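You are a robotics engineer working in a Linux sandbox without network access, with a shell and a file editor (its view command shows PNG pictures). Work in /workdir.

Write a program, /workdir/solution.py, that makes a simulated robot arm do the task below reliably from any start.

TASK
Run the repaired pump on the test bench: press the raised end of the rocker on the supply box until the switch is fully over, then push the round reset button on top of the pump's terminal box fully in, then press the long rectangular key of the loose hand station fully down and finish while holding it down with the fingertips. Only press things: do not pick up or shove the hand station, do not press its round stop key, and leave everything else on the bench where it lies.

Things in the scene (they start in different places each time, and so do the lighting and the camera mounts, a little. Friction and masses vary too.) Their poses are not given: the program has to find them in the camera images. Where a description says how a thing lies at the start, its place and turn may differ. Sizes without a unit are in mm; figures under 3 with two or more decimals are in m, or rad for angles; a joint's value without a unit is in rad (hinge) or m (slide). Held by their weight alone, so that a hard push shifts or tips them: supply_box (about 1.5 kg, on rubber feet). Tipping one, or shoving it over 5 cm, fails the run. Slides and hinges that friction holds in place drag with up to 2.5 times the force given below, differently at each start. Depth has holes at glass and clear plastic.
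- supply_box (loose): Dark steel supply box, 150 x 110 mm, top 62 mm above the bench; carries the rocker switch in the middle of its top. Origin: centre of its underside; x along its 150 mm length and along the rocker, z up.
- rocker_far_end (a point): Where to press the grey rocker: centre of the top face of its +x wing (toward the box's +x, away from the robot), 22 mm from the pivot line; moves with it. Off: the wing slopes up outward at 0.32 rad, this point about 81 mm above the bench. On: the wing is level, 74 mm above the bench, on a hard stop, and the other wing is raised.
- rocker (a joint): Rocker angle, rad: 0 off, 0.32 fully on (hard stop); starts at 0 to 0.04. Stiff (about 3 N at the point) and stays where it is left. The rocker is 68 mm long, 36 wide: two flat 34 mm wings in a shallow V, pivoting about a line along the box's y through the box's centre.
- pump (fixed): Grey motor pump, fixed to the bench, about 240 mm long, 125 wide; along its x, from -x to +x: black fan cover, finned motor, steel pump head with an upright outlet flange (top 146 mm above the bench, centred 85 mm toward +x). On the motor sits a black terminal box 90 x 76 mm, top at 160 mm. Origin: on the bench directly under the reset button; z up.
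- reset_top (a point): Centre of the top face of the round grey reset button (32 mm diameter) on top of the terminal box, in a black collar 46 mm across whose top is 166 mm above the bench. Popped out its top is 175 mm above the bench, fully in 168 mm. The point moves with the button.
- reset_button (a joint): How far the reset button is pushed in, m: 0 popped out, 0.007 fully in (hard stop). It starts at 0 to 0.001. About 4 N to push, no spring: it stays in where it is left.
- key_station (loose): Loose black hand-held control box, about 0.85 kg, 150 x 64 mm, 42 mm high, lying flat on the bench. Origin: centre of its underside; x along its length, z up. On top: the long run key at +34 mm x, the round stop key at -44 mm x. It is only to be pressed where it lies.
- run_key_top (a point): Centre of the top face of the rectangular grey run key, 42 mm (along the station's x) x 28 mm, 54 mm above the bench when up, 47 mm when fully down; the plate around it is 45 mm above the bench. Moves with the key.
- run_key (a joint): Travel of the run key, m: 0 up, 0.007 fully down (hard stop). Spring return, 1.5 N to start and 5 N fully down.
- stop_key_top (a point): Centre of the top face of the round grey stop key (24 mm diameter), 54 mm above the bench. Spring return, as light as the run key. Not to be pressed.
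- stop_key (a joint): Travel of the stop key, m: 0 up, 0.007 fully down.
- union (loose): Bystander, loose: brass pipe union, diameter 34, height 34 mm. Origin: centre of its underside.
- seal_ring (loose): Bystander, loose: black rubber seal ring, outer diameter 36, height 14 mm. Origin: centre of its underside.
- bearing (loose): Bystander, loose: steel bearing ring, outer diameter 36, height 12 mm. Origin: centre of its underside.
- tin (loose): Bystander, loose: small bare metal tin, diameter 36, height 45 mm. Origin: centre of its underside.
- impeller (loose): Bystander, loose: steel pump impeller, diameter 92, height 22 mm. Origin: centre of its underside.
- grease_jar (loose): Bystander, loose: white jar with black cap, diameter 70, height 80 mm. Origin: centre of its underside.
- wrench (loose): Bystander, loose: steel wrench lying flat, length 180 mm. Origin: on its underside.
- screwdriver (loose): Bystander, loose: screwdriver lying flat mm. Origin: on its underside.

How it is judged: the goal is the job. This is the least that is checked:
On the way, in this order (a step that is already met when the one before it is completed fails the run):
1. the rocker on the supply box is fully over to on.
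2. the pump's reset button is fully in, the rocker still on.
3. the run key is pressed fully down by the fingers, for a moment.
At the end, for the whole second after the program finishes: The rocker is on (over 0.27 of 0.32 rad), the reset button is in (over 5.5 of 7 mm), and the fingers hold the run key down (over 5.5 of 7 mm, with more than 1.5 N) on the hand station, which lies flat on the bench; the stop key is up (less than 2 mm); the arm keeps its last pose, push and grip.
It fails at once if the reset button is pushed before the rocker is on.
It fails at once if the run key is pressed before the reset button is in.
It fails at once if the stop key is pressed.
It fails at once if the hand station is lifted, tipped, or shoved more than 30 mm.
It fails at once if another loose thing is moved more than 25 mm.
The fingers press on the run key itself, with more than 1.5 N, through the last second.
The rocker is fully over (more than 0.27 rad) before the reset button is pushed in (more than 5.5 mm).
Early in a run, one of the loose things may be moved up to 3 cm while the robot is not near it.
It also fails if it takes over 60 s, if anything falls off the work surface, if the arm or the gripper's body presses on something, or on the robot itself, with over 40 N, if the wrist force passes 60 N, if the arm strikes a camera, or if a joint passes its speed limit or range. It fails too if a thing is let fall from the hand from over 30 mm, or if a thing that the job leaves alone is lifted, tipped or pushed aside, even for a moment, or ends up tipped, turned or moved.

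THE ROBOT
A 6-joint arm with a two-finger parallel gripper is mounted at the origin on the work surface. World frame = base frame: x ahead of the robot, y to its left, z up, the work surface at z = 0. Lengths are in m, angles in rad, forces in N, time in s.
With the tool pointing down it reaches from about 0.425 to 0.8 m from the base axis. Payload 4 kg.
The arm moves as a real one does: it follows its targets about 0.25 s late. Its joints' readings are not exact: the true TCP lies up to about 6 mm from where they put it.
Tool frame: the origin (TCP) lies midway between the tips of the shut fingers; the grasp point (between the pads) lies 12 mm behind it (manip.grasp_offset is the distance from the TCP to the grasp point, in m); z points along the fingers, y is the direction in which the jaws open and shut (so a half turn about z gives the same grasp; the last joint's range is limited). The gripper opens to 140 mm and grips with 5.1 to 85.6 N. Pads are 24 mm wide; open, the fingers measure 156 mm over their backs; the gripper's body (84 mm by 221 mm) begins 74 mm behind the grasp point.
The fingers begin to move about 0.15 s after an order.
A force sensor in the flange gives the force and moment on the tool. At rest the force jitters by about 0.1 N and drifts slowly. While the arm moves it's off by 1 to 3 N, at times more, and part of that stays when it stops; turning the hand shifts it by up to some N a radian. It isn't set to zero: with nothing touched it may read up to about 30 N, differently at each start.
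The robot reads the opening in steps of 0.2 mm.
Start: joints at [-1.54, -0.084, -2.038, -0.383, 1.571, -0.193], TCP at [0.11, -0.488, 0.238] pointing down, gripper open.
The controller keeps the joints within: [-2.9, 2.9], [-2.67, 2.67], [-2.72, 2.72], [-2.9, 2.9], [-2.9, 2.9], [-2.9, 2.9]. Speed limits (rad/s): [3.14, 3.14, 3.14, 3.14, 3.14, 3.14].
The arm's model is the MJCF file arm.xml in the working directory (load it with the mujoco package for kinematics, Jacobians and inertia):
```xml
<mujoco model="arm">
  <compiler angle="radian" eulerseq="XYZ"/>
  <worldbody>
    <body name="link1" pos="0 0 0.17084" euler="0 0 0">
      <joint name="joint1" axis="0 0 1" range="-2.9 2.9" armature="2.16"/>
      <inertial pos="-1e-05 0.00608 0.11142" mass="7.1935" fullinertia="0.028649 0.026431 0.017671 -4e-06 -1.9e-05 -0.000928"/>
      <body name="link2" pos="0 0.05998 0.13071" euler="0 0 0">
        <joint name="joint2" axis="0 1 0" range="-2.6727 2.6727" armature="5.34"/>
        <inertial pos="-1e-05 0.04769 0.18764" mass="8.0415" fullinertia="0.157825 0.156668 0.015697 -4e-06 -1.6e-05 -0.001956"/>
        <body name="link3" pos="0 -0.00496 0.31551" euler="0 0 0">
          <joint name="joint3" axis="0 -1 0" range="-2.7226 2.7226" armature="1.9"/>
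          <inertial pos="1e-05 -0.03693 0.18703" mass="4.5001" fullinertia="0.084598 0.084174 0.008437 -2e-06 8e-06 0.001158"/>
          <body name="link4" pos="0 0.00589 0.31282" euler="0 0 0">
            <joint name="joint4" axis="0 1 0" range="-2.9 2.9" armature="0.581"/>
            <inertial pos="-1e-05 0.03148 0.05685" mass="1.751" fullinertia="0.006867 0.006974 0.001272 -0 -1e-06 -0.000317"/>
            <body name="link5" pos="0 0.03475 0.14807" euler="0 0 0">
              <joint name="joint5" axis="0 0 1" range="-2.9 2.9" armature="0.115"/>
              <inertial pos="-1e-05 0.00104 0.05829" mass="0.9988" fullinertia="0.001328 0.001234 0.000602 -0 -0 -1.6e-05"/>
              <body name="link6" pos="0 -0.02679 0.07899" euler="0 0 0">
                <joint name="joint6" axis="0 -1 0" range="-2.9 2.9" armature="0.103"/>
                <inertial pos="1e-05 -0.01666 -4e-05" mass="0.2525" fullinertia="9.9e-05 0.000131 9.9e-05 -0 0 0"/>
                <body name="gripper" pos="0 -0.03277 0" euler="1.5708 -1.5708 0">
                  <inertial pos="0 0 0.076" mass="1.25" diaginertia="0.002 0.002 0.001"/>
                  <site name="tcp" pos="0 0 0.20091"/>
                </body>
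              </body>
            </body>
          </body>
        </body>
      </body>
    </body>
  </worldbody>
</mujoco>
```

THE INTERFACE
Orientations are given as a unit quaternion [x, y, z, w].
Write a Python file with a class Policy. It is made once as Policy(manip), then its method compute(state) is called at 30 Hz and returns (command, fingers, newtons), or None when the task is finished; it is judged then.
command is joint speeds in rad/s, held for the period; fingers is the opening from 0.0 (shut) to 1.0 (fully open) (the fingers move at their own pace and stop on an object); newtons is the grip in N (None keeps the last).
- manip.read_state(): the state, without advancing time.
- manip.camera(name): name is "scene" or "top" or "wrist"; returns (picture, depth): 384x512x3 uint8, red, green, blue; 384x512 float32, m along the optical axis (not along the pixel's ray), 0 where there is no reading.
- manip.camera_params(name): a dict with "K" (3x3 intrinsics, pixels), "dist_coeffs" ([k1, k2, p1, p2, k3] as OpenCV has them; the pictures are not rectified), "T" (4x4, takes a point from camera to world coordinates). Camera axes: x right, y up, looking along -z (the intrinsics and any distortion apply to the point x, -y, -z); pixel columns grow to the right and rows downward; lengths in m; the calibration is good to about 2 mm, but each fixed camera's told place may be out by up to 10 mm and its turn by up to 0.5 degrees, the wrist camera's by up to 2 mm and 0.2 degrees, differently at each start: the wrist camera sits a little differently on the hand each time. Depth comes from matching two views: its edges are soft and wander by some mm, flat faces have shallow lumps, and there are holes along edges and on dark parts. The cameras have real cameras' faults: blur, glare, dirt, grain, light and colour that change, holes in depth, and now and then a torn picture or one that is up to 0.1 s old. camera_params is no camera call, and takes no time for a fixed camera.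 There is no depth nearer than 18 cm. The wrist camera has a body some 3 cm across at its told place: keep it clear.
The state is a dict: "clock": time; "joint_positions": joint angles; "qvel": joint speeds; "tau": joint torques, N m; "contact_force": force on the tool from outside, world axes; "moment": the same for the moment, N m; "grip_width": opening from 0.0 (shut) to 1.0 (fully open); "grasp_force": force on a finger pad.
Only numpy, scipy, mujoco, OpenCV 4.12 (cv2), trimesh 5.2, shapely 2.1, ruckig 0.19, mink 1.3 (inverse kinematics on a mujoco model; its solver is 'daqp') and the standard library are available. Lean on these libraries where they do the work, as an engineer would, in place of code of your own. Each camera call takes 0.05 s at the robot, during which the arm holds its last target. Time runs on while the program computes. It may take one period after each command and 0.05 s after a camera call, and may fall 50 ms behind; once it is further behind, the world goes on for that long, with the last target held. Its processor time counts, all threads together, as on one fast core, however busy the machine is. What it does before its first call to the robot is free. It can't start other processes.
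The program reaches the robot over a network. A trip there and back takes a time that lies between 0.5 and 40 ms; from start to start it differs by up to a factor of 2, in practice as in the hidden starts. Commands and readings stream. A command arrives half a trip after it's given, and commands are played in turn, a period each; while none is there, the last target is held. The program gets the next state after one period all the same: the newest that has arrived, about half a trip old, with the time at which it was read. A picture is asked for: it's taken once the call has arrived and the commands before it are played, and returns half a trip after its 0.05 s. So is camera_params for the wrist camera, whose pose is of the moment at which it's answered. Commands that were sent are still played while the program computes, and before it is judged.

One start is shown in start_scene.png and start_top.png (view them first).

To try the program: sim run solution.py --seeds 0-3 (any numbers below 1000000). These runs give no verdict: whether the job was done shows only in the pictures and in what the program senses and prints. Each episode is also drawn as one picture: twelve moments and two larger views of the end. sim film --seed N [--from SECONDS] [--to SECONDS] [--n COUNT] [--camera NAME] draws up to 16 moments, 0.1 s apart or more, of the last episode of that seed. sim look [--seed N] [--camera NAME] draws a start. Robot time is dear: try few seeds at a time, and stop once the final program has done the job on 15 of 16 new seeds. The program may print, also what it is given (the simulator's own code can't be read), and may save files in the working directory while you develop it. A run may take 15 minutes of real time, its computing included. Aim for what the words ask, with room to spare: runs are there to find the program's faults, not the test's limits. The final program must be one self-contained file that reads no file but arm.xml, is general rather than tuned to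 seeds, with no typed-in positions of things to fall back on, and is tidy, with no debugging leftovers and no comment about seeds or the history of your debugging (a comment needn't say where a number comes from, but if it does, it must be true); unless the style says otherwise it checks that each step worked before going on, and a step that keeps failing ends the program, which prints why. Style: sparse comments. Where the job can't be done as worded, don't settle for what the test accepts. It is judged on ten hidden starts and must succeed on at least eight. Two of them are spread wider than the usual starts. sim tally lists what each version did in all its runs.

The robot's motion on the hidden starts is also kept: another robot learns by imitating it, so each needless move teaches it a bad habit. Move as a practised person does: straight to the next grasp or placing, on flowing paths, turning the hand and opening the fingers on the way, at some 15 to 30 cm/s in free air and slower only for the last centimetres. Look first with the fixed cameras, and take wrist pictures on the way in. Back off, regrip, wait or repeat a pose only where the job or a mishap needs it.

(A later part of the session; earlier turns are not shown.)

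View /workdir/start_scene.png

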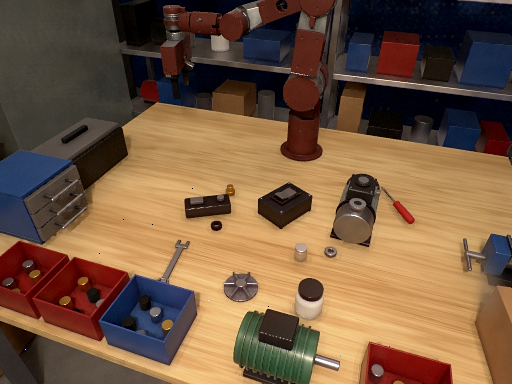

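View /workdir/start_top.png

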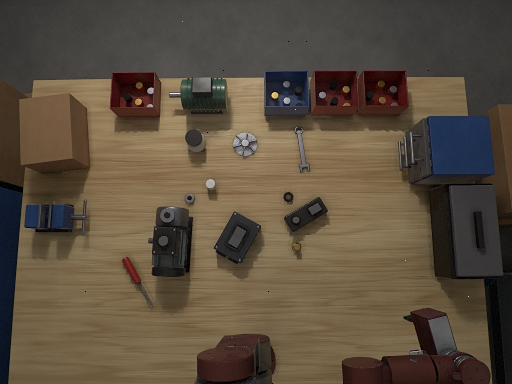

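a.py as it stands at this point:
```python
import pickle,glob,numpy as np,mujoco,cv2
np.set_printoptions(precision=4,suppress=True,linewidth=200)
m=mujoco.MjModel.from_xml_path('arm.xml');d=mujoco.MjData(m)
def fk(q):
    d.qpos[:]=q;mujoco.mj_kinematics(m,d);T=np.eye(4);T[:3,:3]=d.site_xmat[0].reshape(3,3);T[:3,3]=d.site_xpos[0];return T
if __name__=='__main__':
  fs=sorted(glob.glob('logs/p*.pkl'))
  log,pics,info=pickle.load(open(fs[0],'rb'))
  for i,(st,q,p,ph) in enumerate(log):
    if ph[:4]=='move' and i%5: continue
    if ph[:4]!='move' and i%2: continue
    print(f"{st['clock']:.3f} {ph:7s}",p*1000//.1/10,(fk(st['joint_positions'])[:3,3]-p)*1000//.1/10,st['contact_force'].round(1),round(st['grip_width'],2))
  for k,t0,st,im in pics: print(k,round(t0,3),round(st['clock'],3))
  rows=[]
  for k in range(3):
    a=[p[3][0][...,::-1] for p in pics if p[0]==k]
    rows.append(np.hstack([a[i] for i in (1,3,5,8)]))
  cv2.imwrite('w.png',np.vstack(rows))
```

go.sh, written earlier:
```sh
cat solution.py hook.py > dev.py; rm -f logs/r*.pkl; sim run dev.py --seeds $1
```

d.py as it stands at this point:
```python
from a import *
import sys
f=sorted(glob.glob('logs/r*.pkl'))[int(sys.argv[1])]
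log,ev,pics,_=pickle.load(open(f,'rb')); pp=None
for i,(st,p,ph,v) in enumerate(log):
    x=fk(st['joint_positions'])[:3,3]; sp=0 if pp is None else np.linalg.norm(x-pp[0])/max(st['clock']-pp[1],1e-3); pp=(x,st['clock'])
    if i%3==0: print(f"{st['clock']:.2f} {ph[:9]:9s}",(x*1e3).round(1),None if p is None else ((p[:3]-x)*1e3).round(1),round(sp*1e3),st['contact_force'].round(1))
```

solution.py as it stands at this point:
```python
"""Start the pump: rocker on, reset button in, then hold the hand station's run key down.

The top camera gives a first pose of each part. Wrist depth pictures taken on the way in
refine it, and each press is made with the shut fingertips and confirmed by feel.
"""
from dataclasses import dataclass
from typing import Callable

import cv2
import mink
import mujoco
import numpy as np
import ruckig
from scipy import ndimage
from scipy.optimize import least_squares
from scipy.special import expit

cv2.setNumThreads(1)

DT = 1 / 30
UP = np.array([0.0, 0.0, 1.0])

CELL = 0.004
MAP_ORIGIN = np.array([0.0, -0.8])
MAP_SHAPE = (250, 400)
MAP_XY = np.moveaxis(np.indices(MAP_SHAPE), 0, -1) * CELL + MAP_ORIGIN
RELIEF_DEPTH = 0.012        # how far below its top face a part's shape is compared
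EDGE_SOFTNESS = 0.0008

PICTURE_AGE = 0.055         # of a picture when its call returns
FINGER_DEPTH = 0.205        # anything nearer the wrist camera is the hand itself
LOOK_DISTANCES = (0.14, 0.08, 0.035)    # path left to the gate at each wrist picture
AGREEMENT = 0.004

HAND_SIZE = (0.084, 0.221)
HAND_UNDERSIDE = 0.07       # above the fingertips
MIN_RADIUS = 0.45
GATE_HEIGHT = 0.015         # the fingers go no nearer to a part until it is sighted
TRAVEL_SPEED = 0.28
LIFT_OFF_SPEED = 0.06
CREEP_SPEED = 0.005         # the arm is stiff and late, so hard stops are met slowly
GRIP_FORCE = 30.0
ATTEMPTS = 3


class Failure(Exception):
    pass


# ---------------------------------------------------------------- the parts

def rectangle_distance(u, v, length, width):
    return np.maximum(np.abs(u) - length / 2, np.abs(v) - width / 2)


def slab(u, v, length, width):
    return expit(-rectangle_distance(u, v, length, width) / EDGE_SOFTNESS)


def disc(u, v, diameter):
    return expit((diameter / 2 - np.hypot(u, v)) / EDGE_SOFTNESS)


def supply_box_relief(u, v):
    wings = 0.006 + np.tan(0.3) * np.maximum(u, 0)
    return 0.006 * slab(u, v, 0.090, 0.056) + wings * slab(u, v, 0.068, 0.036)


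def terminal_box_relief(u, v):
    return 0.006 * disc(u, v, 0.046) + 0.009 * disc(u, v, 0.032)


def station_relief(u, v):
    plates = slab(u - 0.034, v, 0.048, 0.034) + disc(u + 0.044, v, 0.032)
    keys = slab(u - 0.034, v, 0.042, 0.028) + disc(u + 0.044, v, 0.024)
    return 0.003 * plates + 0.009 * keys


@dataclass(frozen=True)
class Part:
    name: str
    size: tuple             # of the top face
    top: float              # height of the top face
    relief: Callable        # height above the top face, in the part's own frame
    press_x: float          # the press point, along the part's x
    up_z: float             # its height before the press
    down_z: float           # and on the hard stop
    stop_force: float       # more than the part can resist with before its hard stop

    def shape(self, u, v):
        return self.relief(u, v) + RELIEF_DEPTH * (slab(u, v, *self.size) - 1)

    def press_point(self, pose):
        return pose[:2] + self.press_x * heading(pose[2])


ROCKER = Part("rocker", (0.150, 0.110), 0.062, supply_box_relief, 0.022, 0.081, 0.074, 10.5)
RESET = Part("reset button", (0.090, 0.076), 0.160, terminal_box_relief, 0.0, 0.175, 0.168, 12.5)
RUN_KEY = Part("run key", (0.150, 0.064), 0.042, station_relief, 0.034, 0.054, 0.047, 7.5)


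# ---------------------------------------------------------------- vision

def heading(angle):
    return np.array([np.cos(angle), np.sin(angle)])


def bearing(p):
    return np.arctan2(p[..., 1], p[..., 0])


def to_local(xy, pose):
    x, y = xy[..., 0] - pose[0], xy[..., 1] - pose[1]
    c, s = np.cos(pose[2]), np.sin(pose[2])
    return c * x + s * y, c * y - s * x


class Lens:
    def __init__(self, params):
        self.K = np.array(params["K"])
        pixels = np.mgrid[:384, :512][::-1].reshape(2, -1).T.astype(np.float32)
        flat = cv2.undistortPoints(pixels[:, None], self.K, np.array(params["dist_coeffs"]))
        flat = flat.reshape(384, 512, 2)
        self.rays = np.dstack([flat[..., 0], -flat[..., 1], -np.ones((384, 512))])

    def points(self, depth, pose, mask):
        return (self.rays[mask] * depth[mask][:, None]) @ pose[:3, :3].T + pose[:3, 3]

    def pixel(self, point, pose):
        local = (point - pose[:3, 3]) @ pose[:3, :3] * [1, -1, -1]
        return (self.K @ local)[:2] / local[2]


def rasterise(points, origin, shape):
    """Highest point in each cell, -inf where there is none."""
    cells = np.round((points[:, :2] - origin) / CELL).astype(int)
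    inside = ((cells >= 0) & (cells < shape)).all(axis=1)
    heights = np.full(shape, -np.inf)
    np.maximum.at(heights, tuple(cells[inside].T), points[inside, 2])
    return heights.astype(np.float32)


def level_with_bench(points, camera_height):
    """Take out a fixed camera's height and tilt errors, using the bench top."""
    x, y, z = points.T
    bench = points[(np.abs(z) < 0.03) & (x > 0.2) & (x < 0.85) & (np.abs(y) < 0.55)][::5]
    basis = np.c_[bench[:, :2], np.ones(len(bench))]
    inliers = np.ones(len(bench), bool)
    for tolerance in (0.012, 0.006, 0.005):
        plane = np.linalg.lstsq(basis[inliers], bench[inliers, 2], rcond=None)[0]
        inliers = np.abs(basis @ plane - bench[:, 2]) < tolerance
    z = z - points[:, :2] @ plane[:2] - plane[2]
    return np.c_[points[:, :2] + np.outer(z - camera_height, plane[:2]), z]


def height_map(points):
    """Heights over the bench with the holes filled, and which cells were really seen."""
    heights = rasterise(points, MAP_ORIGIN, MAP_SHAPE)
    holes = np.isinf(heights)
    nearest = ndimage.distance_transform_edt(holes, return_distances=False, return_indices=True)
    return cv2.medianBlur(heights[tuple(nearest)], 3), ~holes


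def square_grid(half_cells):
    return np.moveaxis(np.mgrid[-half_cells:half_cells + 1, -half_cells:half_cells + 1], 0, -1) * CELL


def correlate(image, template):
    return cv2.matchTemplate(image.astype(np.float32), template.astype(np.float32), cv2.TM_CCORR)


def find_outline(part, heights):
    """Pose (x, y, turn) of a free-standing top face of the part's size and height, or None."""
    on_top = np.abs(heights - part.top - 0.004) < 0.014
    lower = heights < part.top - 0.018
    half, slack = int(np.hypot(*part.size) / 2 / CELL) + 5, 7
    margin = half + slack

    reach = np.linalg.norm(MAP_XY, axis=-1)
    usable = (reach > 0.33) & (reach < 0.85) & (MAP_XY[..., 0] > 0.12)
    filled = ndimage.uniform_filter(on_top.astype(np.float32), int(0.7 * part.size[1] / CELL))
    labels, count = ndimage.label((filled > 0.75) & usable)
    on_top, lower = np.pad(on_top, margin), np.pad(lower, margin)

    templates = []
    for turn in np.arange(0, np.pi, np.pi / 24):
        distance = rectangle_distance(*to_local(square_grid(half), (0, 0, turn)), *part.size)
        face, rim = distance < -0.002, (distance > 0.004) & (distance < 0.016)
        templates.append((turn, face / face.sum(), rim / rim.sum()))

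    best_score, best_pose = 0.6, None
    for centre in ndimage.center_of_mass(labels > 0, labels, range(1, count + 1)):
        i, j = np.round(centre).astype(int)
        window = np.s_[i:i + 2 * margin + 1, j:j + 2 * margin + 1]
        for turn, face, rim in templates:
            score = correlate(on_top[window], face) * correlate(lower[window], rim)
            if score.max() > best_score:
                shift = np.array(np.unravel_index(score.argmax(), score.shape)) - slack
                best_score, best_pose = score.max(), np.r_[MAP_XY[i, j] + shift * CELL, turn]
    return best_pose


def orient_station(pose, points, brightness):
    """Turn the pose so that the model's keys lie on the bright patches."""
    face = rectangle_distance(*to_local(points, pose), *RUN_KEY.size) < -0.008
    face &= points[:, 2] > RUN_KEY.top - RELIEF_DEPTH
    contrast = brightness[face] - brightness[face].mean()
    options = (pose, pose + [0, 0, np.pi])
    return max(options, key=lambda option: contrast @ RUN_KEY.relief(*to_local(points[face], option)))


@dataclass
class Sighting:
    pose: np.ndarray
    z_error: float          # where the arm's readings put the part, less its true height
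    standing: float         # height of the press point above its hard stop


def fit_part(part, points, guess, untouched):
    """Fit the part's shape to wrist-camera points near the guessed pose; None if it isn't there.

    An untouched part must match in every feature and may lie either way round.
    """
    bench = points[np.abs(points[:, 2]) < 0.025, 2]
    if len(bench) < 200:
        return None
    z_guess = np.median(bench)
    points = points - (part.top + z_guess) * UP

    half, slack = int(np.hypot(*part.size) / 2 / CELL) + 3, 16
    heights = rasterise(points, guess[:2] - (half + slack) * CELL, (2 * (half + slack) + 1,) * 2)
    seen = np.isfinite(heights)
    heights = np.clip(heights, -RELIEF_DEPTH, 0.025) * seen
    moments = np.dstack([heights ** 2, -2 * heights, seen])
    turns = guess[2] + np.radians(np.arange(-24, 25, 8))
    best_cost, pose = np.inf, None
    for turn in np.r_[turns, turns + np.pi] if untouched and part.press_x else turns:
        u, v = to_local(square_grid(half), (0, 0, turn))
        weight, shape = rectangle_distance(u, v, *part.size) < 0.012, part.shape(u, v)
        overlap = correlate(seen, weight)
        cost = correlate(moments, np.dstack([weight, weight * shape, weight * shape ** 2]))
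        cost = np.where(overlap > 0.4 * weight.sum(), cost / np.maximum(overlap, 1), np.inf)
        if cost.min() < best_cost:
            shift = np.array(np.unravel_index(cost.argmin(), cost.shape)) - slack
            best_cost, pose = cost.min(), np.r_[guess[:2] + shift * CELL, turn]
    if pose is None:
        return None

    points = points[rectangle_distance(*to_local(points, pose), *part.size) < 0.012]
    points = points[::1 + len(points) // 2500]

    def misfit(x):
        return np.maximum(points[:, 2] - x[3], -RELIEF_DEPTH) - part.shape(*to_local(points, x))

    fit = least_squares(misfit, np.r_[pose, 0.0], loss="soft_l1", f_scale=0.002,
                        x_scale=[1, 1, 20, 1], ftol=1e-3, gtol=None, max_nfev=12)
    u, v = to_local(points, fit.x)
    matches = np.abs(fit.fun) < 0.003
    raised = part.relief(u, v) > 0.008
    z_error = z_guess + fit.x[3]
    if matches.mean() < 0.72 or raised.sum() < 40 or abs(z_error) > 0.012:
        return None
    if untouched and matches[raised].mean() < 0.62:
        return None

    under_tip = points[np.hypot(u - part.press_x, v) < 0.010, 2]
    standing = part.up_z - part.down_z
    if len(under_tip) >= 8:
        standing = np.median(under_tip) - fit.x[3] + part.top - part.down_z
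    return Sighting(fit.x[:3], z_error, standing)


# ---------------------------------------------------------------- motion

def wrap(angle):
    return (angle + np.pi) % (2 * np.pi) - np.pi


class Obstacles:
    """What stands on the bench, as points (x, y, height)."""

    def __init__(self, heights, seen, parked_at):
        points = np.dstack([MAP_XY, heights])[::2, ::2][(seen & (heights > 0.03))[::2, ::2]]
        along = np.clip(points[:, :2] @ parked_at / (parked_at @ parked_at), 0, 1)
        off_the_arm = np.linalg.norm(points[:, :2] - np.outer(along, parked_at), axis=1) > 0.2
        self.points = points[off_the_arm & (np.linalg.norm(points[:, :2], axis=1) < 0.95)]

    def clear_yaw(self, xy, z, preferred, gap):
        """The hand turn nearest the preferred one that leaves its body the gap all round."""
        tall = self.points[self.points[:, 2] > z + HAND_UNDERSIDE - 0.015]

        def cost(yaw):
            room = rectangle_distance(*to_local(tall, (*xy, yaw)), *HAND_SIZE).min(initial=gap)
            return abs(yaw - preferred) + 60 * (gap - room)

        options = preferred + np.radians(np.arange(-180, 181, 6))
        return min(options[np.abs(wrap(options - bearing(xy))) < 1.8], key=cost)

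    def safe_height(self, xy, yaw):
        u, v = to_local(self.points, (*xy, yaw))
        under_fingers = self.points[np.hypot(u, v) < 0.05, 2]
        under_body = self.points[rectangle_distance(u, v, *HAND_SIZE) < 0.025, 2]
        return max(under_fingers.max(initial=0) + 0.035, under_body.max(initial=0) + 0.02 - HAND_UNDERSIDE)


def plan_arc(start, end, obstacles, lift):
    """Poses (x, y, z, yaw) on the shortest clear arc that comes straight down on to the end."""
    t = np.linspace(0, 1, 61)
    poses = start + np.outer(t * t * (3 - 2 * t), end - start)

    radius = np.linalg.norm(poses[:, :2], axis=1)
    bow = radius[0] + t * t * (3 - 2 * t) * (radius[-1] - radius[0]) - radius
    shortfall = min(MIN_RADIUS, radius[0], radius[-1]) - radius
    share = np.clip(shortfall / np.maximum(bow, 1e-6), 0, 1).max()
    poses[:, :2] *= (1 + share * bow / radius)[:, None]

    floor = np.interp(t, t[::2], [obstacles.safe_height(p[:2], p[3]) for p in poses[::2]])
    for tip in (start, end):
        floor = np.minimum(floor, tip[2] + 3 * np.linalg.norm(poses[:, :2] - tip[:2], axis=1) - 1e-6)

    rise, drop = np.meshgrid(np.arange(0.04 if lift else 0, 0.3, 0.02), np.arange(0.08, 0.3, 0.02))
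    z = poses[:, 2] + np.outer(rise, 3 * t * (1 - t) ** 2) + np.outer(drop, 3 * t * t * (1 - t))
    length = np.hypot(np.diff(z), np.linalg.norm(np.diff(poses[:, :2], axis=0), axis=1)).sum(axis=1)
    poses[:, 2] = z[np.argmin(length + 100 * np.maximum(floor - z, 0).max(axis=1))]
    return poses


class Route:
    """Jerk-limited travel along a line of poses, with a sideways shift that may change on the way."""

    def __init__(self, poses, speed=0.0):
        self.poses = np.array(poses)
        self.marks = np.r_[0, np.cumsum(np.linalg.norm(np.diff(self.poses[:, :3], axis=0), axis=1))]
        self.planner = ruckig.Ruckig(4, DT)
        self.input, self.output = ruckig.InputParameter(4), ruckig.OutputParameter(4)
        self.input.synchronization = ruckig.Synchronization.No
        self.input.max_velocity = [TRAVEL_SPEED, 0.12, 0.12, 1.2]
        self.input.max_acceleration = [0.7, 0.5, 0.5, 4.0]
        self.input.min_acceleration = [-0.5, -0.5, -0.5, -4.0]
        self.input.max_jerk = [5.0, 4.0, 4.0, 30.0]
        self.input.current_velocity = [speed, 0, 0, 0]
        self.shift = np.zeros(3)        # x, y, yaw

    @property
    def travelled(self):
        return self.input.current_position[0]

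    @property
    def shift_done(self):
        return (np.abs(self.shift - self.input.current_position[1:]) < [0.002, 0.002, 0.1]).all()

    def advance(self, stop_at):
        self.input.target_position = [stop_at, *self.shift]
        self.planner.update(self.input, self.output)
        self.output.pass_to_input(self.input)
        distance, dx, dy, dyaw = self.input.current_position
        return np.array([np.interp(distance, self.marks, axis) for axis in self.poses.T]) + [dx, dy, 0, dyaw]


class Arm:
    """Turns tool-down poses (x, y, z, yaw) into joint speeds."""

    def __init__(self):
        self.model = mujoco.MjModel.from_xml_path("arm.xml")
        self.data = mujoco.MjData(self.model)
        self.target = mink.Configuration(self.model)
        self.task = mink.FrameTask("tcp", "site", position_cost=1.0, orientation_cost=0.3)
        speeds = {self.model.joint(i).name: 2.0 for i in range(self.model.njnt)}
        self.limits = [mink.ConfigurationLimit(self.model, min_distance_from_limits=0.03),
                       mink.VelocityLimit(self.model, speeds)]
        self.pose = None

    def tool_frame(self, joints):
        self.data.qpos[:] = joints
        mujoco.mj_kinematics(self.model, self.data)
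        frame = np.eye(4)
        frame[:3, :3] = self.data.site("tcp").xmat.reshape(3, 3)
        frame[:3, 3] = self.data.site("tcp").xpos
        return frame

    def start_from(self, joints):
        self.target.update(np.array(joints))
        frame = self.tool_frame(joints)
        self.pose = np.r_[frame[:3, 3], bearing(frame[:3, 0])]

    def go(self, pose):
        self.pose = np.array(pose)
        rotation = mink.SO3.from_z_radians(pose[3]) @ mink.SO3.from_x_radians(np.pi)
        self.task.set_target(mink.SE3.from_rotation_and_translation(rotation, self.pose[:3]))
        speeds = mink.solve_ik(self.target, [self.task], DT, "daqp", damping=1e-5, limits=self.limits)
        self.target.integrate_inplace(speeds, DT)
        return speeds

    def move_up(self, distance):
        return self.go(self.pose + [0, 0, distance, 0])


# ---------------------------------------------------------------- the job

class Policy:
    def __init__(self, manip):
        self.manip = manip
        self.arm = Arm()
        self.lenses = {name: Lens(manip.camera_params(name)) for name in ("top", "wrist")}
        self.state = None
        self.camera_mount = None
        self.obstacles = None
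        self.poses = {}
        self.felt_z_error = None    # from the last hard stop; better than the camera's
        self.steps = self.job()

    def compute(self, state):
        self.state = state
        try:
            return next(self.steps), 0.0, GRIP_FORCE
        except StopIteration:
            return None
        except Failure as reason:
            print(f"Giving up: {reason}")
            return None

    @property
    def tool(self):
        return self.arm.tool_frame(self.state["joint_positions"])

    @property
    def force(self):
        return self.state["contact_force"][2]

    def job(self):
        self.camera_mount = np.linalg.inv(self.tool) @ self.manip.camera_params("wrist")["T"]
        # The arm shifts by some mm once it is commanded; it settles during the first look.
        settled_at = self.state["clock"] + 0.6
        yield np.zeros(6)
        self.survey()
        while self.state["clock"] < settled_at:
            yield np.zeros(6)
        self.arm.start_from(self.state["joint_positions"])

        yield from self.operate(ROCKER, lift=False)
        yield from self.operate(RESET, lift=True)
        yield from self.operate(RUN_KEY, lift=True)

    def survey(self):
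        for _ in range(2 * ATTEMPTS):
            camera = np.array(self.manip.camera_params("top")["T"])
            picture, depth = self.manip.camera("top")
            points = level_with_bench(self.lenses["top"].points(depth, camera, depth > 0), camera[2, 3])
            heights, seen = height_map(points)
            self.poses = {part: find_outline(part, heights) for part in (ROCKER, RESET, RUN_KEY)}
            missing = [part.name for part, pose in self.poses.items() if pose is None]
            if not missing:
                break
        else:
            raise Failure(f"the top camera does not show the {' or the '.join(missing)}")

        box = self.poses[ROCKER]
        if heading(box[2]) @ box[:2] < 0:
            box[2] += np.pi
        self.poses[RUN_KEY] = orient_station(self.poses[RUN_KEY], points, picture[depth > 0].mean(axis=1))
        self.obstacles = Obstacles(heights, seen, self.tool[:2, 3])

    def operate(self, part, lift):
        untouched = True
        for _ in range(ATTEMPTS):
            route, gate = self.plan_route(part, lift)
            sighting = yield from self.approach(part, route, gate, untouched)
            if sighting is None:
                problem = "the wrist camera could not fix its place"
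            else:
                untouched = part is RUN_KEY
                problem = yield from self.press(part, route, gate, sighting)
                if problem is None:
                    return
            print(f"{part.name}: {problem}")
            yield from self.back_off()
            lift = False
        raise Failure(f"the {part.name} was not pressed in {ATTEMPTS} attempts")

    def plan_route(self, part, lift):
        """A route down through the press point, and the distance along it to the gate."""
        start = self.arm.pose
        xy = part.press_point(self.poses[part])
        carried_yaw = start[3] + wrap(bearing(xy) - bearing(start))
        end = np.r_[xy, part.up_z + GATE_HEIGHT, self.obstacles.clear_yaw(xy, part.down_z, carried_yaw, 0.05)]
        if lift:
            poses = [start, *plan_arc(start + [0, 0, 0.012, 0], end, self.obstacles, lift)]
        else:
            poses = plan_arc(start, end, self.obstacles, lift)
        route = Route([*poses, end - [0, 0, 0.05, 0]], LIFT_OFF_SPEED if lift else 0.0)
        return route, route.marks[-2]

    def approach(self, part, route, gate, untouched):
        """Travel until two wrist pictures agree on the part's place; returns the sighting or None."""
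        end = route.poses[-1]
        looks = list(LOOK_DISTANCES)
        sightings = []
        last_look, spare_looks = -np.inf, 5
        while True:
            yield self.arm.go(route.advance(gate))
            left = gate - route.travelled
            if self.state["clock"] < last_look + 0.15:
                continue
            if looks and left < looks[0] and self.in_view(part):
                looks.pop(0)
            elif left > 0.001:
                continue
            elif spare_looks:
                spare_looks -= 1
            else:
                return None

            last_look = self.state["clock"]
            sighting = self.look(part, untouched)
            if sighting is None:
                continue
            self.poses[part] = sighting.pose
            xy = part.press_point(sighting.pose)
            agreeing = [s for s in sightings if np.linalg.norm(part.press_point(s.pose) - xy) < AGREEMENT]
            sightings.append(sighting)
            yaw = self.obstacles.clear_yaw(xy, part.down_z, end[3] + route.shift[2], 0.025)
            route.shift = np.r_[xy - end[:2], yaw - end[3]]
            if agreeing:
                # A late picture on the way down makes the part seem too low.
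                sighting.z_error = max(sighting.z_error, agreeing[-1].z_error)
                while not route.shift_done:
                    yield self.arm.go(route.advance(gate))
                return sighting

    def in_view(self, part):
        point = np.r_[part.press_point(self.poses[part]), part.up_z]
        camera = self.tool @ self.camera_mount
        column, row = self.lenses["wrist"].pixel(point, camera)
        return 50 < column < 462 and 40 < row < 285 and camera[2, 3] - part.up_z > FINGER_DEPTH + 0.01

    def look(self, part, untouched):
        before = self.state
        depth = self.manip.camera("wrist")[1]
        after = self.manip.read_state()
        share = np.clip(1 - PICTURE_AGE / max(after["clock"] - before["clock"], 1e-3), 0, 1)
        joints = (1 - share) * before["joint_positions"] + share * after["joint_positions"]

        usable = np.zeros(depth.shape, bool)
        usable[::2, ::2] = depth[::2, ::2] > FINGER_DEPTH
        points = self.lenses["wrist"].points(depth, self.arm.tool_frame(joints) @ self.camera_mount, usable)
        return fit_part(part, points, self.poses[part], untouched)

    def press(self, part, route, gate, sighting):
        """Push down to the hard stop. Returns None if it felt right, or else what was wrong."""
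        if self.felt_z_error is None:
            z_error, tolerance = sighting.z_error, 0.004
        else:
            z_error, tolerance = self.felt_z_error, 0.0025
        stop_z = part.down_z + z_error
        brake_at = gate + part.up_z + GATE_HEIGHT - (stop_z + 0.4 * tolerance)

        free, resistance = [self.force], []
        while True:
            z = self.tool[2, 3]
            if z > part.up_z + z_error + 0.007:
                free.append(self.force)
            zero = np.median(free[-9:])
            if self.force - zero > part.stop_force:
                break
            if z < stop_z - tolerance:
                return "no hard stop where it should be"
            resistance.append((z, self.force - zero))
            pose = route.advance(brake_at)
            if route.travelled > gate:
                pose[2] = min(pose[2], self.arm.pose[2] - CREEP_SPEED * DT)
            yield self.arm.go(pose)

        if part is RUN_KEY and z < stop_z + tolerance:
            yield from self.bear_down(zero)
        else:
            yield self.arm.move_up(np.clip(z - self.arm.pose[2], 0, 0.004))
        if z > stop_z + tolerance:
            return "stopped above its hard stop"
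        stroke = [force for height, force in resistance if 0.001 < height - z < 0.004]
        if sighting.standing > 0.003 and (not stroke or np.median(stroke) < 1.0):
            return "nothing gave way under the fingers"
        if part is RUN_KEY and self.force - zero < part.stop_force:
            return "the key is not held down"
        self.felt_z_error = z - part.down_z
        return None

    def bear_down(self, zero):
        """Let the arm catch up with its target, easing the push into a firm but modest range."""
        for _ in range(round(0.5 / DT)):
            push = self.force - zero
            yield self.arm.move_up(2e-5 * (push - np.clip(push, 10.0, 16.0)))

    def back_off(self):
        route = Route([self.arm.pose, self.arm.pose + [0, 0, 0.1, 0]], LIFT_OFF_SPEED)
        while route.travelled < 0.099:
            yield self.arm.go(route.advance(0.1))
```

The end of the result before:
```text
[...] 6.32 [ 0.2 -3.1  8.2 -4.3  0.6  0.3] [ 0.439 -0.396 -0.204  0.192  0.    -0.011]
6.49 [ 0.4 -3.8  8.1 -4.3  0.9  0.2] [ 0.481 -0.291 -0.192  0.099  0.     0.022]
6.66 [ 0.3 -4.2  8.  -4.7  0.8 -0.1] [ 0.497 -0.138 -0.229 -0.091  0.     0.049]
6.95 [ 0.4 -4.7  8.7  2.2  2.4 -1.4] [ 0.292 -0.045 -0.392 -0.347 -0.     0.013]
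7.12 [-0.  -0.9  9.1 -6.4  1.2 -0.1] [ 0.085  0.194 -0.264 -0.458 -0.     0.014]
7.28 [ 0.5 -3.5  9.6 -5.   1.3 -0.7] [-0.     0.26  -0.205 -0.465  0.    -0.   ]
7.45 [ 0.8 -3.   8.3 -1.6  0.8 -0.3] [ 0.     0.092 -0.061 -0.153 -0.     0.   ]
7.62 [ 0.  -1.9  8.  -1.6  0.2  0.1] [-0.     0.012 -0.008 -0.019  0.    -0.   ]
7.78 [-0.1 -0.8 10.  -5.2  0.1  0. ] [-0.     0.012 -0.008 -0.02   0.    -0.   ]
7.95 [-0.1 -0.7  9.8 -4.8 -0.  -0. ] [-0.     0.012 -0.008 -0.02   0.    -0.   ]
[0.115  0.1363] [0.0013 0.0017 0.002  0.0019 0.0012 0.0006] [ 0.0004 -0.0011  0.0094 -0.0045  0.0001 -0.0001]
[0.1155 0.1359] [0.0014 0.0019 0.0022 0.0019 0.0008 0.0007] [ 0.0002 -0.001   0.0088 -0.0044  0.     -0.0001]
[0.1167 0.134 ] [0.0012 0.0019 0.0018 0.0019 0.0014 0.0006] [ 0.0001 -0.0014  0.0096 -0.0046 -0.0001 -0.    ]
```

```bash
cd /workdir; python - <<'E'
s=open('solution.py').read()
def rep(a,b):
    global s
    assert s.count(a)==1,a
    s=s.replace(a,b)
rep('''        # The arm shifts by some mm once it is commanded; it settles during the first look.
        settled_at = self.state["clock"] + 0.6
        yield np.zeros(6)
        self.survey()
''','''        # The arm shifts by some mm on its first move, so level the hand and let it settle
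        # during the first look, and only then take the readings as the starting target.
        self.arm.start_from(self.state["joint_positions"])
        yield from [self.arm.go(self.arm.pose) / 4] * 4
        settled_at = self.state["clock"] + 0.45
        self.survey()
''')
rep('''            agreeing = [s for s in sightings if np.linalg.norm(part.press_point(s.pose) - xy) < AGREEMENT]
            sightings.append(sighting)
''','''            place = np.r_[xy, sighting.z_error]
            confirmed = any(np.linalg.norm(place - earlier) < AGREEMENT for earlier in places)
            places.append(place)
''')
rep("        sightings = []\n","        places = []\n")
rep('''            if agreeing:
                # A late picture on the way down makes the part seem too low.
                sighting.z_error = max(sighting.z_error, agreeing[-1].z_error)
''','''            if confirmed:
''')
rep("AGREEMENT = 0.004","AGREEMENT = 0.0035          # between two sightings; a late or torn picture fails this")
open('solution.py','w').write(s)
E
cat > f.py <<'E'
from a import *
import solution as S
for f in sorted(glob.glob('logs/r*.pkl')):
    log,ev,pics,obs=pickle.load(open(f,'rb')); print(f)
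    T=[fk(l[0]['joint_positions']) for l in log]; X=np.array([t[:3,3] for t in T]); F=np.array([l[0]['contact_force'] for l in log]); ph=np.array([l[2] for l in log]); t=np.array([l[0]['clock'] for l in log])
    cb=cf=1
    for x,tt in zip(X,T):
        u,v=S.to_local(obs,(x[0],x[1],np.arctan2(tt[1,0],tt[0,0])))
        cb=min(cb,np.hypot(np.maximum(S.rectangle_distance(u,v,.084,.221),0),np.maximum(x[2]+.086-obs[:,2],0)).min())
        if min(np.linalg.norm(x[:2]-e[1]) for e in ev)>.03: cf=min(cf,np.hypot(np.maximum(np.hypot(u,v)-.015,0),np.maximum(x[2]-obs[:,2],0)).min())
    print('  body gap %.3f finger gap %.3f rmin %.3f'%(cb,cf,np.hypot(X[:,0],X[:,1]).min()))
    for n,xy,up,dn in ev:
        j=np.where(ph=='press '+n)[0]; c=j[np.argmax(X[j,2]<up-.002)]; fr=j[X[j,2]>up+.005][-9:]; z0=np.median(F[fr],0); zs=X[j[-1],2]
        st=j[(X[j,2]-zs>.001)&(X[j,2]-zs<.004)]; k=np.arange(c,min(j[-1]+12,len(t)))
        print('  %-12s err'%n,((X[c,:2]-xy)*1e3).round(1),((X[j[-1],:2]-xy)*1e3).round(1),'v %.0f'%((X[c-1,2]-X[c+1,2])/(t[c+1]-t[c-1])*1e3),'dur %.2f'%(t[j[-1]]-t[c]),'stroke %.1f n%d'%(np.median(F[st,2])-z0[2],len(st)),'peak %.1f'%np.linalg.norm(F[k]-z0,axis=1).max(),'last',(F[j[-1]]-z0).round(1))
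E
sh go.sh 4-11 | grep -v drawn; python f.py
```

```text
seed 4: ran (14.61 s, 0.05 s of it while the program computed)
  peaks (forces smoothed over 0.04 s; joint_speed as a share of its limit): {'wrist_N': 19.98, 'joint_speed': 0.2}
  printed:
    0.60 rocker at [0.549 0.379] delta -0 len 1.05 zmax 0.242
       look 4.27 left 0.096 ([1.1, -1.3], -4.6, 5.6)
       look 4.43 left 0.068 ([0.9, -2.2], -4.7, 6.0)
       pressed 6.07 None -3.9
    6.07 reset button at [ 0.648 -0.02 ] delta 0 len 0.50 zmax 0.233
       look 7.67 left 0.099 ([4.6, -2.2], -5.7, 5.8)
       look 7.83 left 0.071 ([4.3, -2.2], -5.6, 6.1)
       pressed 9.68 None -4.1
    9.68 run key at [ 0.533 -0.373] delta 0 len 0.47 zmax 0.230
       look 11.05 left 0.136 ([1.4, -2.4], -4.7, 6.6)
       look 11.34 left 0.071 ([0.9, -1.9], -4.7, 6.6)
       pressed 13.30 None -4.1
    logs/r16511_15789.pkl
seed 5: ran (12.72 s)
  peaks (forces smoothed over 0.04 s; joint_speed as a share of its limit): {'wrist_N': 22.43, 'joint_speed': 0.24}
  printed:
    0.61 rocker at [ 0.426 -0.247] delta -0 len 0.44 zmax 0.238
       look 2.04 left 0.113 ([0.3, 0.1], -2.1, 5.9)
       look 2.23 left 0.076 ([-0.4, 0.4], -2.3, 5.9)
       pressed 3.96 None -3.0
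    3.96 reset button at [0.6   0.232] delta -0 len 0.61 zmax 0.247
       look 5.99 left 0.086 ([0.9, 3.6], -4.1, 5.9)
       look 6.16 left 0.060 ([0.5, 2.7], -4.4, 6.3)
       pressed 8.09 None -4.1
    8.09 run key at [ 0.488 -0.036] delta -0 len 0.40 zmax 0.225
       look 9.22 left 0.131 ([-2.3, -2.2], -4.4, 7.4)
       look 9.49 left 0.075 ([-1.6, -0.1], -3.4, 7.4)
       pressed 11.42 None -3.2
    logs/r16508_15790.pkl
seed 6: ran (12.96 s)
  peaks (forces smoothed over 0.04 s; joint_speed as a share of its limit): {'wrist_N': 23.44, 'joint_speed': 0.23}
  printed:
    0.62 rocker at [ 0.456 -0.256] delta -0 len 0.46 zmax 0.238
       look 2.12 left 0.112 ([4.7, 0.2], -0.9, 6.9)
       look 2.32 left 0.074 ([4.3, -0.1], -1.0, 6.5)
       pressed 4.35 None -3.2
    4.35 reset button at [0.404 0.244] delta -0 len 0.60 zmax 0.242
       look 6.42 left 0.069 ([7.8, -4.1], -0.8, 6.2)
       look 6.58 left 0.045 ([8.1, -4.8], -1.2, 6.4)
       pressed 8.15 None -3.2
    8.15 run key at [ 0.462 -0.08 ] delta 1 len 0.43 zmax 0.231
       look 9.38 left 0.133 ([0.9, -8.8], -2.3, 6.9)
       look 9.65 left 0.077 ([0.8, -8.3], -2.4, 7.1)
       pressed 11.65 None -3.1
    logs/r16509_15791.pkl
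seed 7: ran (12.62 s)
  peaks (forces smoothed over 0.04 s; joint_speed as a share of its limit): {'wrist_N': 25.23, 'joint_speed': 0.22}
  printed:
    0.61 rocker at [ 0.515 -0.371] delta -0 len 0.46 zmax 0.238
       look 2.11 left 0.117 ([5.5, 0.9], -1.6, 6.6)
       look 2.30 left 0.080 ([6.7, 1.9], -2.4, 6.5)
       pressed 4.27 None -3.8
    4.27 reset button at [0.46  0.024] delta -1 len 0.49 zmax 0.233
       look 5.90 left 0.080 ([7.4, 3.9], -1.1, 5.9)
       look 6.07 left 0.055 ([8.0, 1.2], -1.6, 6.2)
       pressed 7.53 None -3.2
    7.53 run key at [0.466 0.396] delta -1 len 0.47 zmax 0.231
       look 8.89 left 0.137 ([7.3, 0.0], -1.5, 6.9)
       look 9.18 left 0.072 ([7.2, -0.1], -1.9, 6.9)
       pressed 11.31 None -3.9
    logs/r16507_15792.pkl
seed 8: ran (15.68 s)
  peaks (forces smoothed over 0.04 s; joint_speed as a share of its limit): {'wrist_N': 28.5, 'joint_speed': 0.26}
  printed:
    0.62 rocker at [0.492 0.316] delta -0 len 0.98 zmax 0.238
       look 4.02 left 0.104 ([-1.7, 3.7], -0.9, 6.4)
       look 4.17 left 0.076 ([-2.2, 3.9], -1.1, 6.4)
       pressed 6.60 None -3.5
    6.60 reset button at [ 0.376 -0.292] delta -0 len 0.72 zmax 0.247
       look 8.93 left 0.113 ([-1.2, 1.2], -1.4, 5.9)
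       look 9.12 left 0.076 ([-8.9, -10.9], -2.5, 6.0)
       look 9.38 left 0.031 ([-0.8, 1.7], -1.6, 6.3)
       pressed 11.11 None -3.2
    11.11 run key at [ 0.455 -0.059] delta -1 len 0.35 zmax 0.222
       look 12.04 left 0.139 ([-2.4, 8.7], -1.3, 6.9)
       look 12.34 left 0.074 ([-2.5, 8.6], -1.9, 7.3)
       pressed 14.38 None -3.0
    logs/r16556_17365.pkl
seed 9: ran (12.37 s, 0.06 s of it while the program computed)
  peaks (forces smoothed over 0.04 s; joint_speed as a share of its limit): {'wrist_N': 25.05, 'joint_speed': 0.2}
  printed:
    0.60 rocker at [ 0.519 -0.345] delta -0 len 0.47 zmax 0.238
       look 2.17 left 0.109 ([-6.5, -6.0], -2.3, 6.2)
       look 2.36 left 0.072 ([-6.6, -5.5], -2.4, 6.6)
       pressed 4.32 None -3.7
    4.32 reset button at [0.568 0.052] delta 1 len 0.49 zmax 0.234
       look 6.02 left 0.069 ([-5.3, -8.4], -2.7, 6.0)
       look 6.17 left 0.046 ([-5.5, -7.1], -3.0, 6.2)
       pressed 7.84 None -3.7
    7.84 run key at [0.487 0.261] delta 1 len 0.34 zmax 0.222
       look 8.74 left 0.136 ([-7.7, -4.9], -2.8, 6.5)
       look 9.01 left 0.080 ([-6.8, -6.6], -2.1, 7.0)
       pressed 11.07 None -3.5
    logs/r16551_17368.pkl
seed 10: ran (12.72 s)
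  peaks (forces smoothed over 0.04 s; joint_speed as a share of its limit): {'wrist_N': 22.68, 'joint_speed': 0.18}
  printed:
    0.61 rocker at [ 0.612 -0.224] delta -0 len 0.61 zmax 0.238
       look 2.64 left 0.112 ([-2.3, 7.6], -2.2, 6.6)
       look 2.83 left 0.075 ([-1.2, 9.0], -3.0, 6.4)
       pressed 4.70 None -3.8
    4.70 reset button at [0.612 0.052] delta -1 len 0.35 zmax 0.221
       look 5.93 left 0.060 ([-8.5, 27.6], 3.6, 5.8)
       look 6.10 left 0.038 ([-4.4, 5.0], -3.5, 6.1)
       look 6.26 left 0.021 ([-4.5, 5.4], -3.5, 6.0)
       pressed 7.85 None -3.9
    7.85 run key at [0.499 0.383] delta -1 len 0.44 zmax 0.225
       look 9.12 left 0.137 ([-4.9, 5.4], -2.4, 6.8)
       look 9.41 left 0.072 ([-5.7, 6.7], -4.1, 7.4)
       pressed 11.41 None -4.0
    logs/r16554_17371.pkl
seed 11: ran (16.69 s)
  peaks (forces smoothed over 0.04 s; joint_speed as a share of its limit): {'wrist_N': 22.46, 'joint_speed': 0.22}
  printed:
    0.62 rocker at [0.375 0.389] delta -0 len 1.06 zmax 0.238
       look 4.32 left 0.095 ([4.0, -1.2], -3.3, 5.7)
       look 4.48 left 0.068 ([4.2, -2.2], -3.4, 5.9)
       pressed 6.18 None -3.2
    6.18 reset button at [ 0.536 -0.408] delta 0 len 0.90 zmax 0.260
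       look 9.12 left 0.131 ([1.2, -4.0], -4.1, 6.7)
       look 9.38 left 0.075 ([0.8, -3.5], -4.3, 6.8)
       pressed 11.47 None -4.3
    11.47 run key at [0.507 0.043] delta 1 len 0.56 zmax 0.242
       look 13.17 left 0.135 ([0.6, 9.0], -7.4, 7.1)
       look 13.43 left 0.079 ([1.6, 10.4], -9.3, 6.9)
       pressed 15.38 None -3.4
    logs/r16560_17374.pkl
8 run
logs/r16507_15792.pkl
  body gap 0.074 finger gap 0.046 rmin 0.468
  rocker       err [-0.2 -0.1] [ 0.8 -0.7] v 24 dur 1.03 stroke 3.1 n12 peak 16.1 last [-2.9  2.7 11. ]
  reset button err [ 0.5 -0.5] [ 0.9 -0.5] v 47 dur 0.50 stroke 4.8 n6 peak 26.8 last [-11.5   0.5  13.5]
  run key      err [-0.6 -1.2] [1.7 1.2] v 49 dur 1.30 stroke 3.9 n11 peak 14.4 last [-5.3 -4.8 12.5]
logs/r16508_15790.pkl
  body gap 0.072 finger gap 0.046 rmin 0.457
  rocker       err [ 1.3 -0.8] [ 1.1 -0.5] v 23 dur 0.77 stroke 3.8 n8 peak 19.3 last [-1.7  1.9 12. ]
  reset button err [-2.2 -2.8] [ 1.2 -0.7] v 54 dur 1.13 stroke 5.3 n13 peak 22.7 last [-12.2  -4.5  13.2]
  run key      err [ 3.2 -0.1] [ 2.4 -0.4] v 39 dur 1.00 stroke 3.6 n7 peak 22.7 last [-6.1  3.5 21. ]
logs/r16509_15791.pkl
  body gap 0.066 finger gap 0.050 rmin 0.450
  rocker       err [1.1 0. ] [ 0.9 -0.7] v 23 dur 1.03 stroke 4.9 n15 peak 19.0 last [-0.2  5.4 12.4]
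  reset button err [ 0.1 -2.1] [ 1.4 -0.2] v 51 dur 0.70 stroke 3.6 n9 peak 25.1 last [-7.8 -7.8 13.4]
  run key      err [1.6 1.5] [ 2.1 -0.2] v 42 dur 1.10 stroke 4.2 n10 peak 25.1 last [-7.9  8.  20.4]
logs/r16511_15789.pkl
  body gap 0.074 finger gap 0.047 rmin 0.451
  rocker       err [-1.2 -1.1] [ 2.  -0.7] v 44 dur 0.80 stroke 5.6 n10 peak 21.5 last [-8.3 -9.2 11.6]
  reset button err [0.1 0.9] [1.4 0.6] v 45 dur 0.97 stroke 7.3 n12 peak 20.4 last [-11.5   1.9  12.8]
  run key      err [ 1.1 -0.2] [ 1.6 -0.7] v 48 dur 1.10 stroke 3.9 n8 peak 18.4 last [-6.5  8.7 14.7]
logs/r16551_17368.pkl
  body gap 0.060 finger gap 0.041 rmin 0.495
  rocker       err [ 0.2 -0. ] [ 1.2 -0.4] v 25 dur 1.03 stroke 2.4 n13 peak 18.3 last [-2.9  6.6 11.3]
  reset button err [-0.  -1.4] [ 1.1 -1. ] v 57 dur 0.83 stroke 7.7 n10 peak 25.6 last [-14.9  -1.3  15. ]
  run key      err [2.  0.1] [2.1 0.2] v 37 dur 1.13 stroke 4.3 n10 peak 25.5 last [-10.1  -6.4  22.2]
logs/r16554_17371.pkl
  body gap 0.073 finger gap 0.046 rmin 0.484
  rocker       err [-0.  -0.2] [ 1.  -0.6] v 32 dur 0.93 stroke 3.8 n13 peak 14.8 last [-2.3 -0.1 10.5]
  reset button err [-0.5 -0.7] [ 1.2 -0.5] v 55 dur 0.90 stroke 6.7 n10 peak 23.5 last [-13.   -0.8  13.6]
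  run key      err [ 1.3 -0.1] [1.7 0.7] v 50 dur 1.13 stroke 4.2 n9 peak 17.2 last [-6.  -6.2 14.9]
logs/r16556_17365.pkl
  body gap 0.074 finger gap 0.044 rmin 0.450
  rocker       err [0.8 0.3] [2.5 1.1] v 20 dur 1.43 stroke 5.5 n20 peak 16.3 last [ 0.1 -1.3 11.7]
  reset button err [-0.  -0.2] [ 0.4 -0.6] v 48 dur 0.57 stroke 7.0 n7 peak 29.4 last [-11.4  10.4  14.9]
  run key      err [ 1.9 -1.3] [ 1.9 -1.2] v 37 dur 1.13 stroke 5.1 n10 peak 28.1 last [-8.6 -0.6 22. ]
logs/r16560_17374.pkl
  body gap 0.074 finger gap 0.052 rmin 0.450
  rocker       err [ 1.  -0.1] [1.8 0.5] v 31 dur 0.80 stroke 4.9 n10 peak 18.4 last [ 0.4 -5.  11.9]
  reset button err [0.2 2.9] [1.9 0.2] v 44 dur 1.23 stroke 4.7 n14 peak 22.3 last [-8.6  9.9 13.3]
  run key      err [ 3.1 -1.2] [ 2.3 -0.5] v 41 dur 1.00 stroke 4.7 n7 peak 23.5 last [-8.2 -2.4 21.6]
```

```bash
cd /workdir; python - <<'E'
from a import *
log,ev,pics,obs=pickle.load(open('logs/r16560_17374.pkl','rb'))
t=np.array([l[0]['clock'] for l in log]); d_=np.diff(t)
print([(round(float(a),2),round(float(b),3)) for a,b in zip(t,d_) if abs(b-1/30)>.005])
for l in log[-24:]: print(round(l[0]['clock'],2),(fk(l[0]['joint_positions'])[2,3]*1e3).round(2),(l[1][2]*1e3).round(2),l[0]['contact_force'].round(1))
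E
```

View /workdir/pics/film_24_11.png

```text
[(0.01, 0.042), (0.15, 0.1), (4.32, 0.1), (4.48, 0.1), (9.12, 0.092), (9.38, 0.092), (13.17, 0.092), (13.43, 0.092)]
14.62 46.48 41.44 [0.  2.2 0.6]
14.65 46.11 41.27 [0.7 2.4 1.4]
14.68 45.73 41.1 [0.4 2.  2. ]
14.72 45.27 40.94 [0.6 2.6 1.7]
14.75 44.79 40.77 [0.6 2.7 1.6]
14.78 44.35 40.6 [0.9 2.3 1.8]
14.82 43.97 40.44 [0.7 2.3 2.3]
14.85 43.65 40.27 [0.  2.4 3.7]
14.88 43.6 40.27 [-2.7  2.6  7.4]
14.92 43.53 40.27 [-4.2  2.1 10.7]
14.95 43.48 40.27 [-6.7  2.  12.7]
14.98 43.42 40.32 [-8.6  2.3 15.2]
15.02 43.39 40.41 [-10.    1.7  17. ]
15.05 43.4 40.48 [-9.3  1.9 16.6]
15.08 43.4 40.57 [-9.1  2.4 16.9]
15.12 43.38 40.67 [-9.8  2.4 17.8]
15.15 43.36 40.78 [-10.6   2.3  18.4]
15.18 43.36 40.9 [-10.7   2.2  18.5]
15.22 43.36 41.01 [-10.7   2.2  18.5]
15.25 43.36 41.12 [-10.4   2.2  18.3]
15.28 43.36 41.24 [-10.4   2.2  18.3]
15.32 43.36 41.36 [-10.5   2.3  18.7]
15.35 43.36 41.47 [-10.7   2.1  18.3]
15.38 43.36 41.47 [-10.8   2.3  18.3]
```

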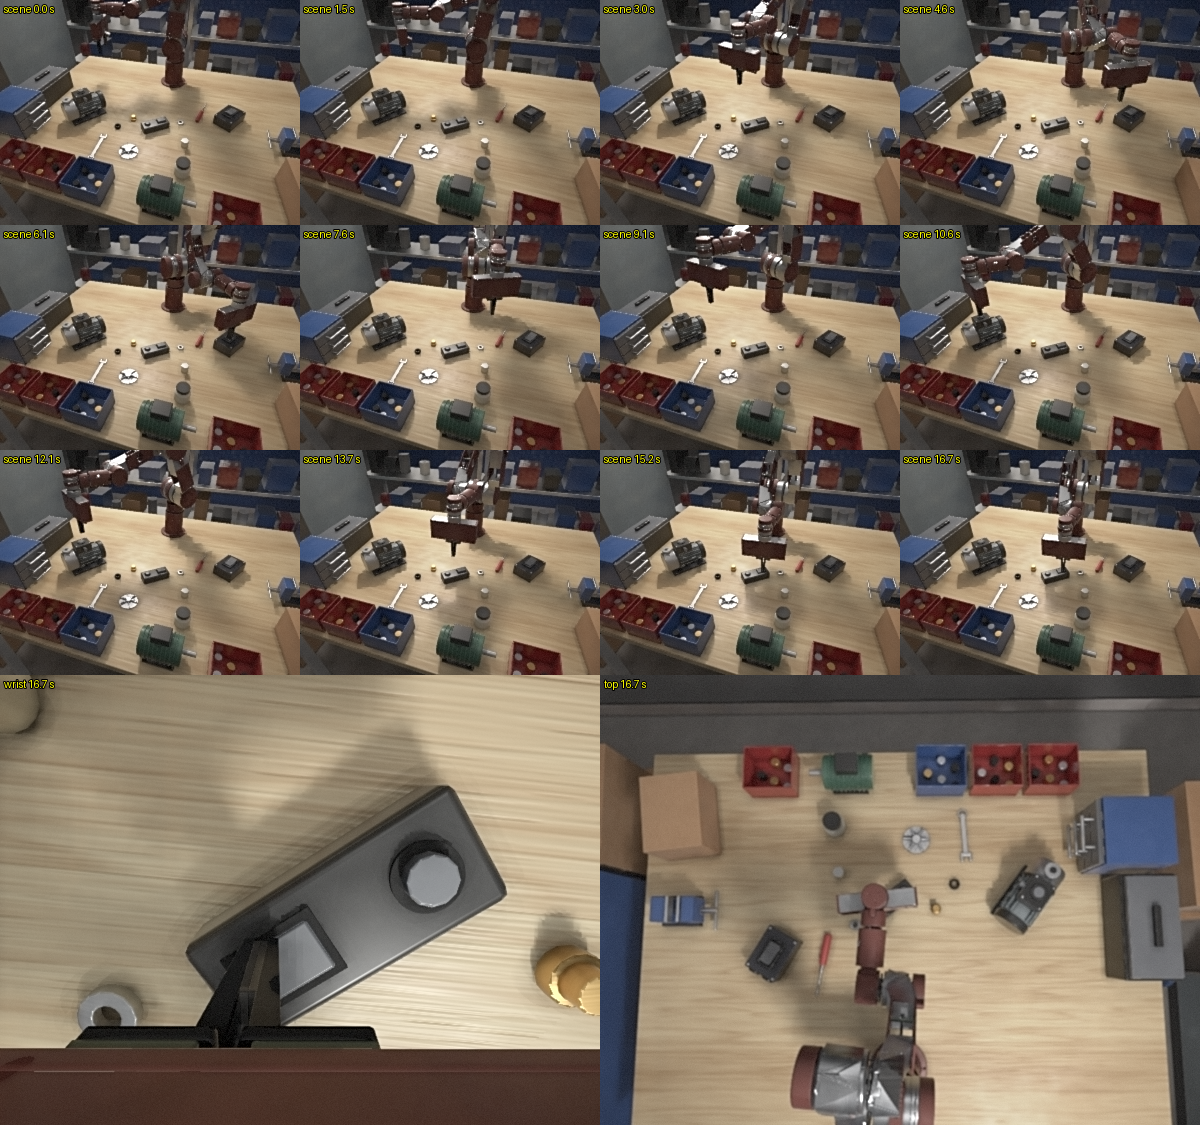

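```bash
cd /workdir; mkdir -p keep; cp logs/r*.pkl keep/; python - <<'E'
s=open('solution.py').read()
def rep(a,b):
    global s
    assert s.count(a)==1,a
    s=s.replace(a,b)
rep("(0.14, 0.08, 0.035)    #","(0.14, 0.045, 0.012)   #")
rep("last_look + 0.15","last_look + 0.25")
rep("(stop_z + 0.4 * tolerance)","(stop_z + CREEP_HEIGHT)")
rep("GRIP_FORCE = 30.0","CREEP_HEIGHT = 0.002\nGRIP_FORCE = 30.0")
open('solution.py','w').write(s)
E
cat > g.py <<'E'
from a import *
import solution as S, collections
rng=np.random.default_rng(0); P={p.name:p for p in (S.ROCKER,S.RESET,S.RUN_KEY)}; C=collections.Counter()
for f in sorted(glob.glob('keep/r*.pkl')):
    log,ev,pics,obs=pickle.load(open(f,'rb'))
    for n,pts,g,u in pics:
        p=P[n]; pts=pts.astype(float); ref=S.fit_part(p,pts,g,True)
        if ref is None: C[n,'refnone']+=1; continue
        for k in range(4):
            gg=ref.pose+np.r_[.048*S.heading(rng.uniform(0,7)),rng.uniform(-.4,.4)+np.pi*(k%2)]; q=pts
            if k>=2:
                c=ref.pose[:2]+rng.uniform(-.05,.05,(4,2)); q=pts[(np.linalg.norm(pts[:,None,:2]-c,axis=2)>.015).all(1)]
            r=S.fit_part(p,q,gg,True)
            e=None if r is None else np.linalg.norm(p.press_point(r.pose)-p.press_point(ref.pose))
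            C[n,'none' if r is None else 'ok' if e<.002 else 'BAD %.3f'%e]+=1
        r=S.fit_part(p,pts,ref.pose+np.r_[.14*S.heading(rng.uniform(0,7)),0],True)
        C[n,'far','none' if r is None else 'found' if np.linalg.norm(p.press_point(r.pose)-p.press_point(ref.pose))<.003 else 'BAD']+=1
for k in sorted(C): print(k,C[k])
# planner: station pushed up against the pump on every side
log,ev,pics,obs=pickle.load(open(sorted(glob.glob('keep/r*.pkl'))[0],'rb'))
O=S.Obstacles.__new__(S.Obstacles); O.points=obs; pump=ev[1][1]
for a in np.radians([-135,-90,-60,0,45,90,120]):
    xy=pump+S.heading(a)*np.hypot(.2*np.cos(a),.125*np.sin(a))
    st=np.r_[pump,.18,S.bearing(pump)]; y=O.clear_yaw(xy,.047,S.bearing(xy),.05)
    A=S.plan_arc(st,np.r_[xy,.069,y],O,True); tall=obs[obs[:,2]>.09]
    gap=min(np.hypot(np.maximum(S.rectangle_distance(*S.to_local(tall,(p[0],p[1],p[3])),.084,.221),0),np.maximum(p[2]-.022*(i==60)+.086-tall[:,2],0)).min() for i,p in enumerate(A))
    gf=min(np.hypot(np.maximum(np.linalg.norm(tall[:,:2]-p[:2],axis=1)-.015,0),np.maximum(p[2]-tall[:,2],0)).min() for p in A if np.linalg.norm(p[:2]-pump)>.02)
    print(round(np.degrees(a)),xy,'delta',round(np.degrees(y-S.bearing(xy))),'zmax %.3f body %.3f finger %.3f'%(A[:,2].max(),gap,gf))
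E
OMP_NUM_THREADS=1 python g.py
```

```text
('reset button', 'far', 'none') 18
('reset button', 'ok') 72
('rocker', 'far', 'found') 1
('rocker', 'far', 'none') 15
('rocker', 'ok') 64
('run key', 'far', 'none') 16
('run key', 'ok') 64
-135 [ 0.3501 -0.0927] delta -78 zmax 0.223 body 0.039 finger 0.045
-90 [ 0.468  -0.0998] delta -78 zmax 0.222 body 0.042 finger 0.046
-60 [ 0.5417 -0.1024] delta -66 zmax 0.222 body 0.043 finger 0.044
0 [0.668  0.0252] delta 0 zmax 0.227 body 0.056 finger 0.048
45 [0.586  0.1431] delta 48 zmax 0.219 body 0.047 finger 0.044
90 [0.468  0.1502] delta 66 zmax 0.218 body 0.030 finger 0.042
120 [0.3944 0.1528] delta 78 zmax 0.222 body 0.041 finger 0.043
scipy/optimize/_lsq/common.py:113: RuntimeWarning: invalid value encountered in divide
  p_norm = norm(suf / denom)
scipy/optimize/_lsq/common.py:115: RuntimeWarning: invalid value encountered in divide
  phi_prime = -np.sum(suf ** 2 / denom**3) / p_norm
```

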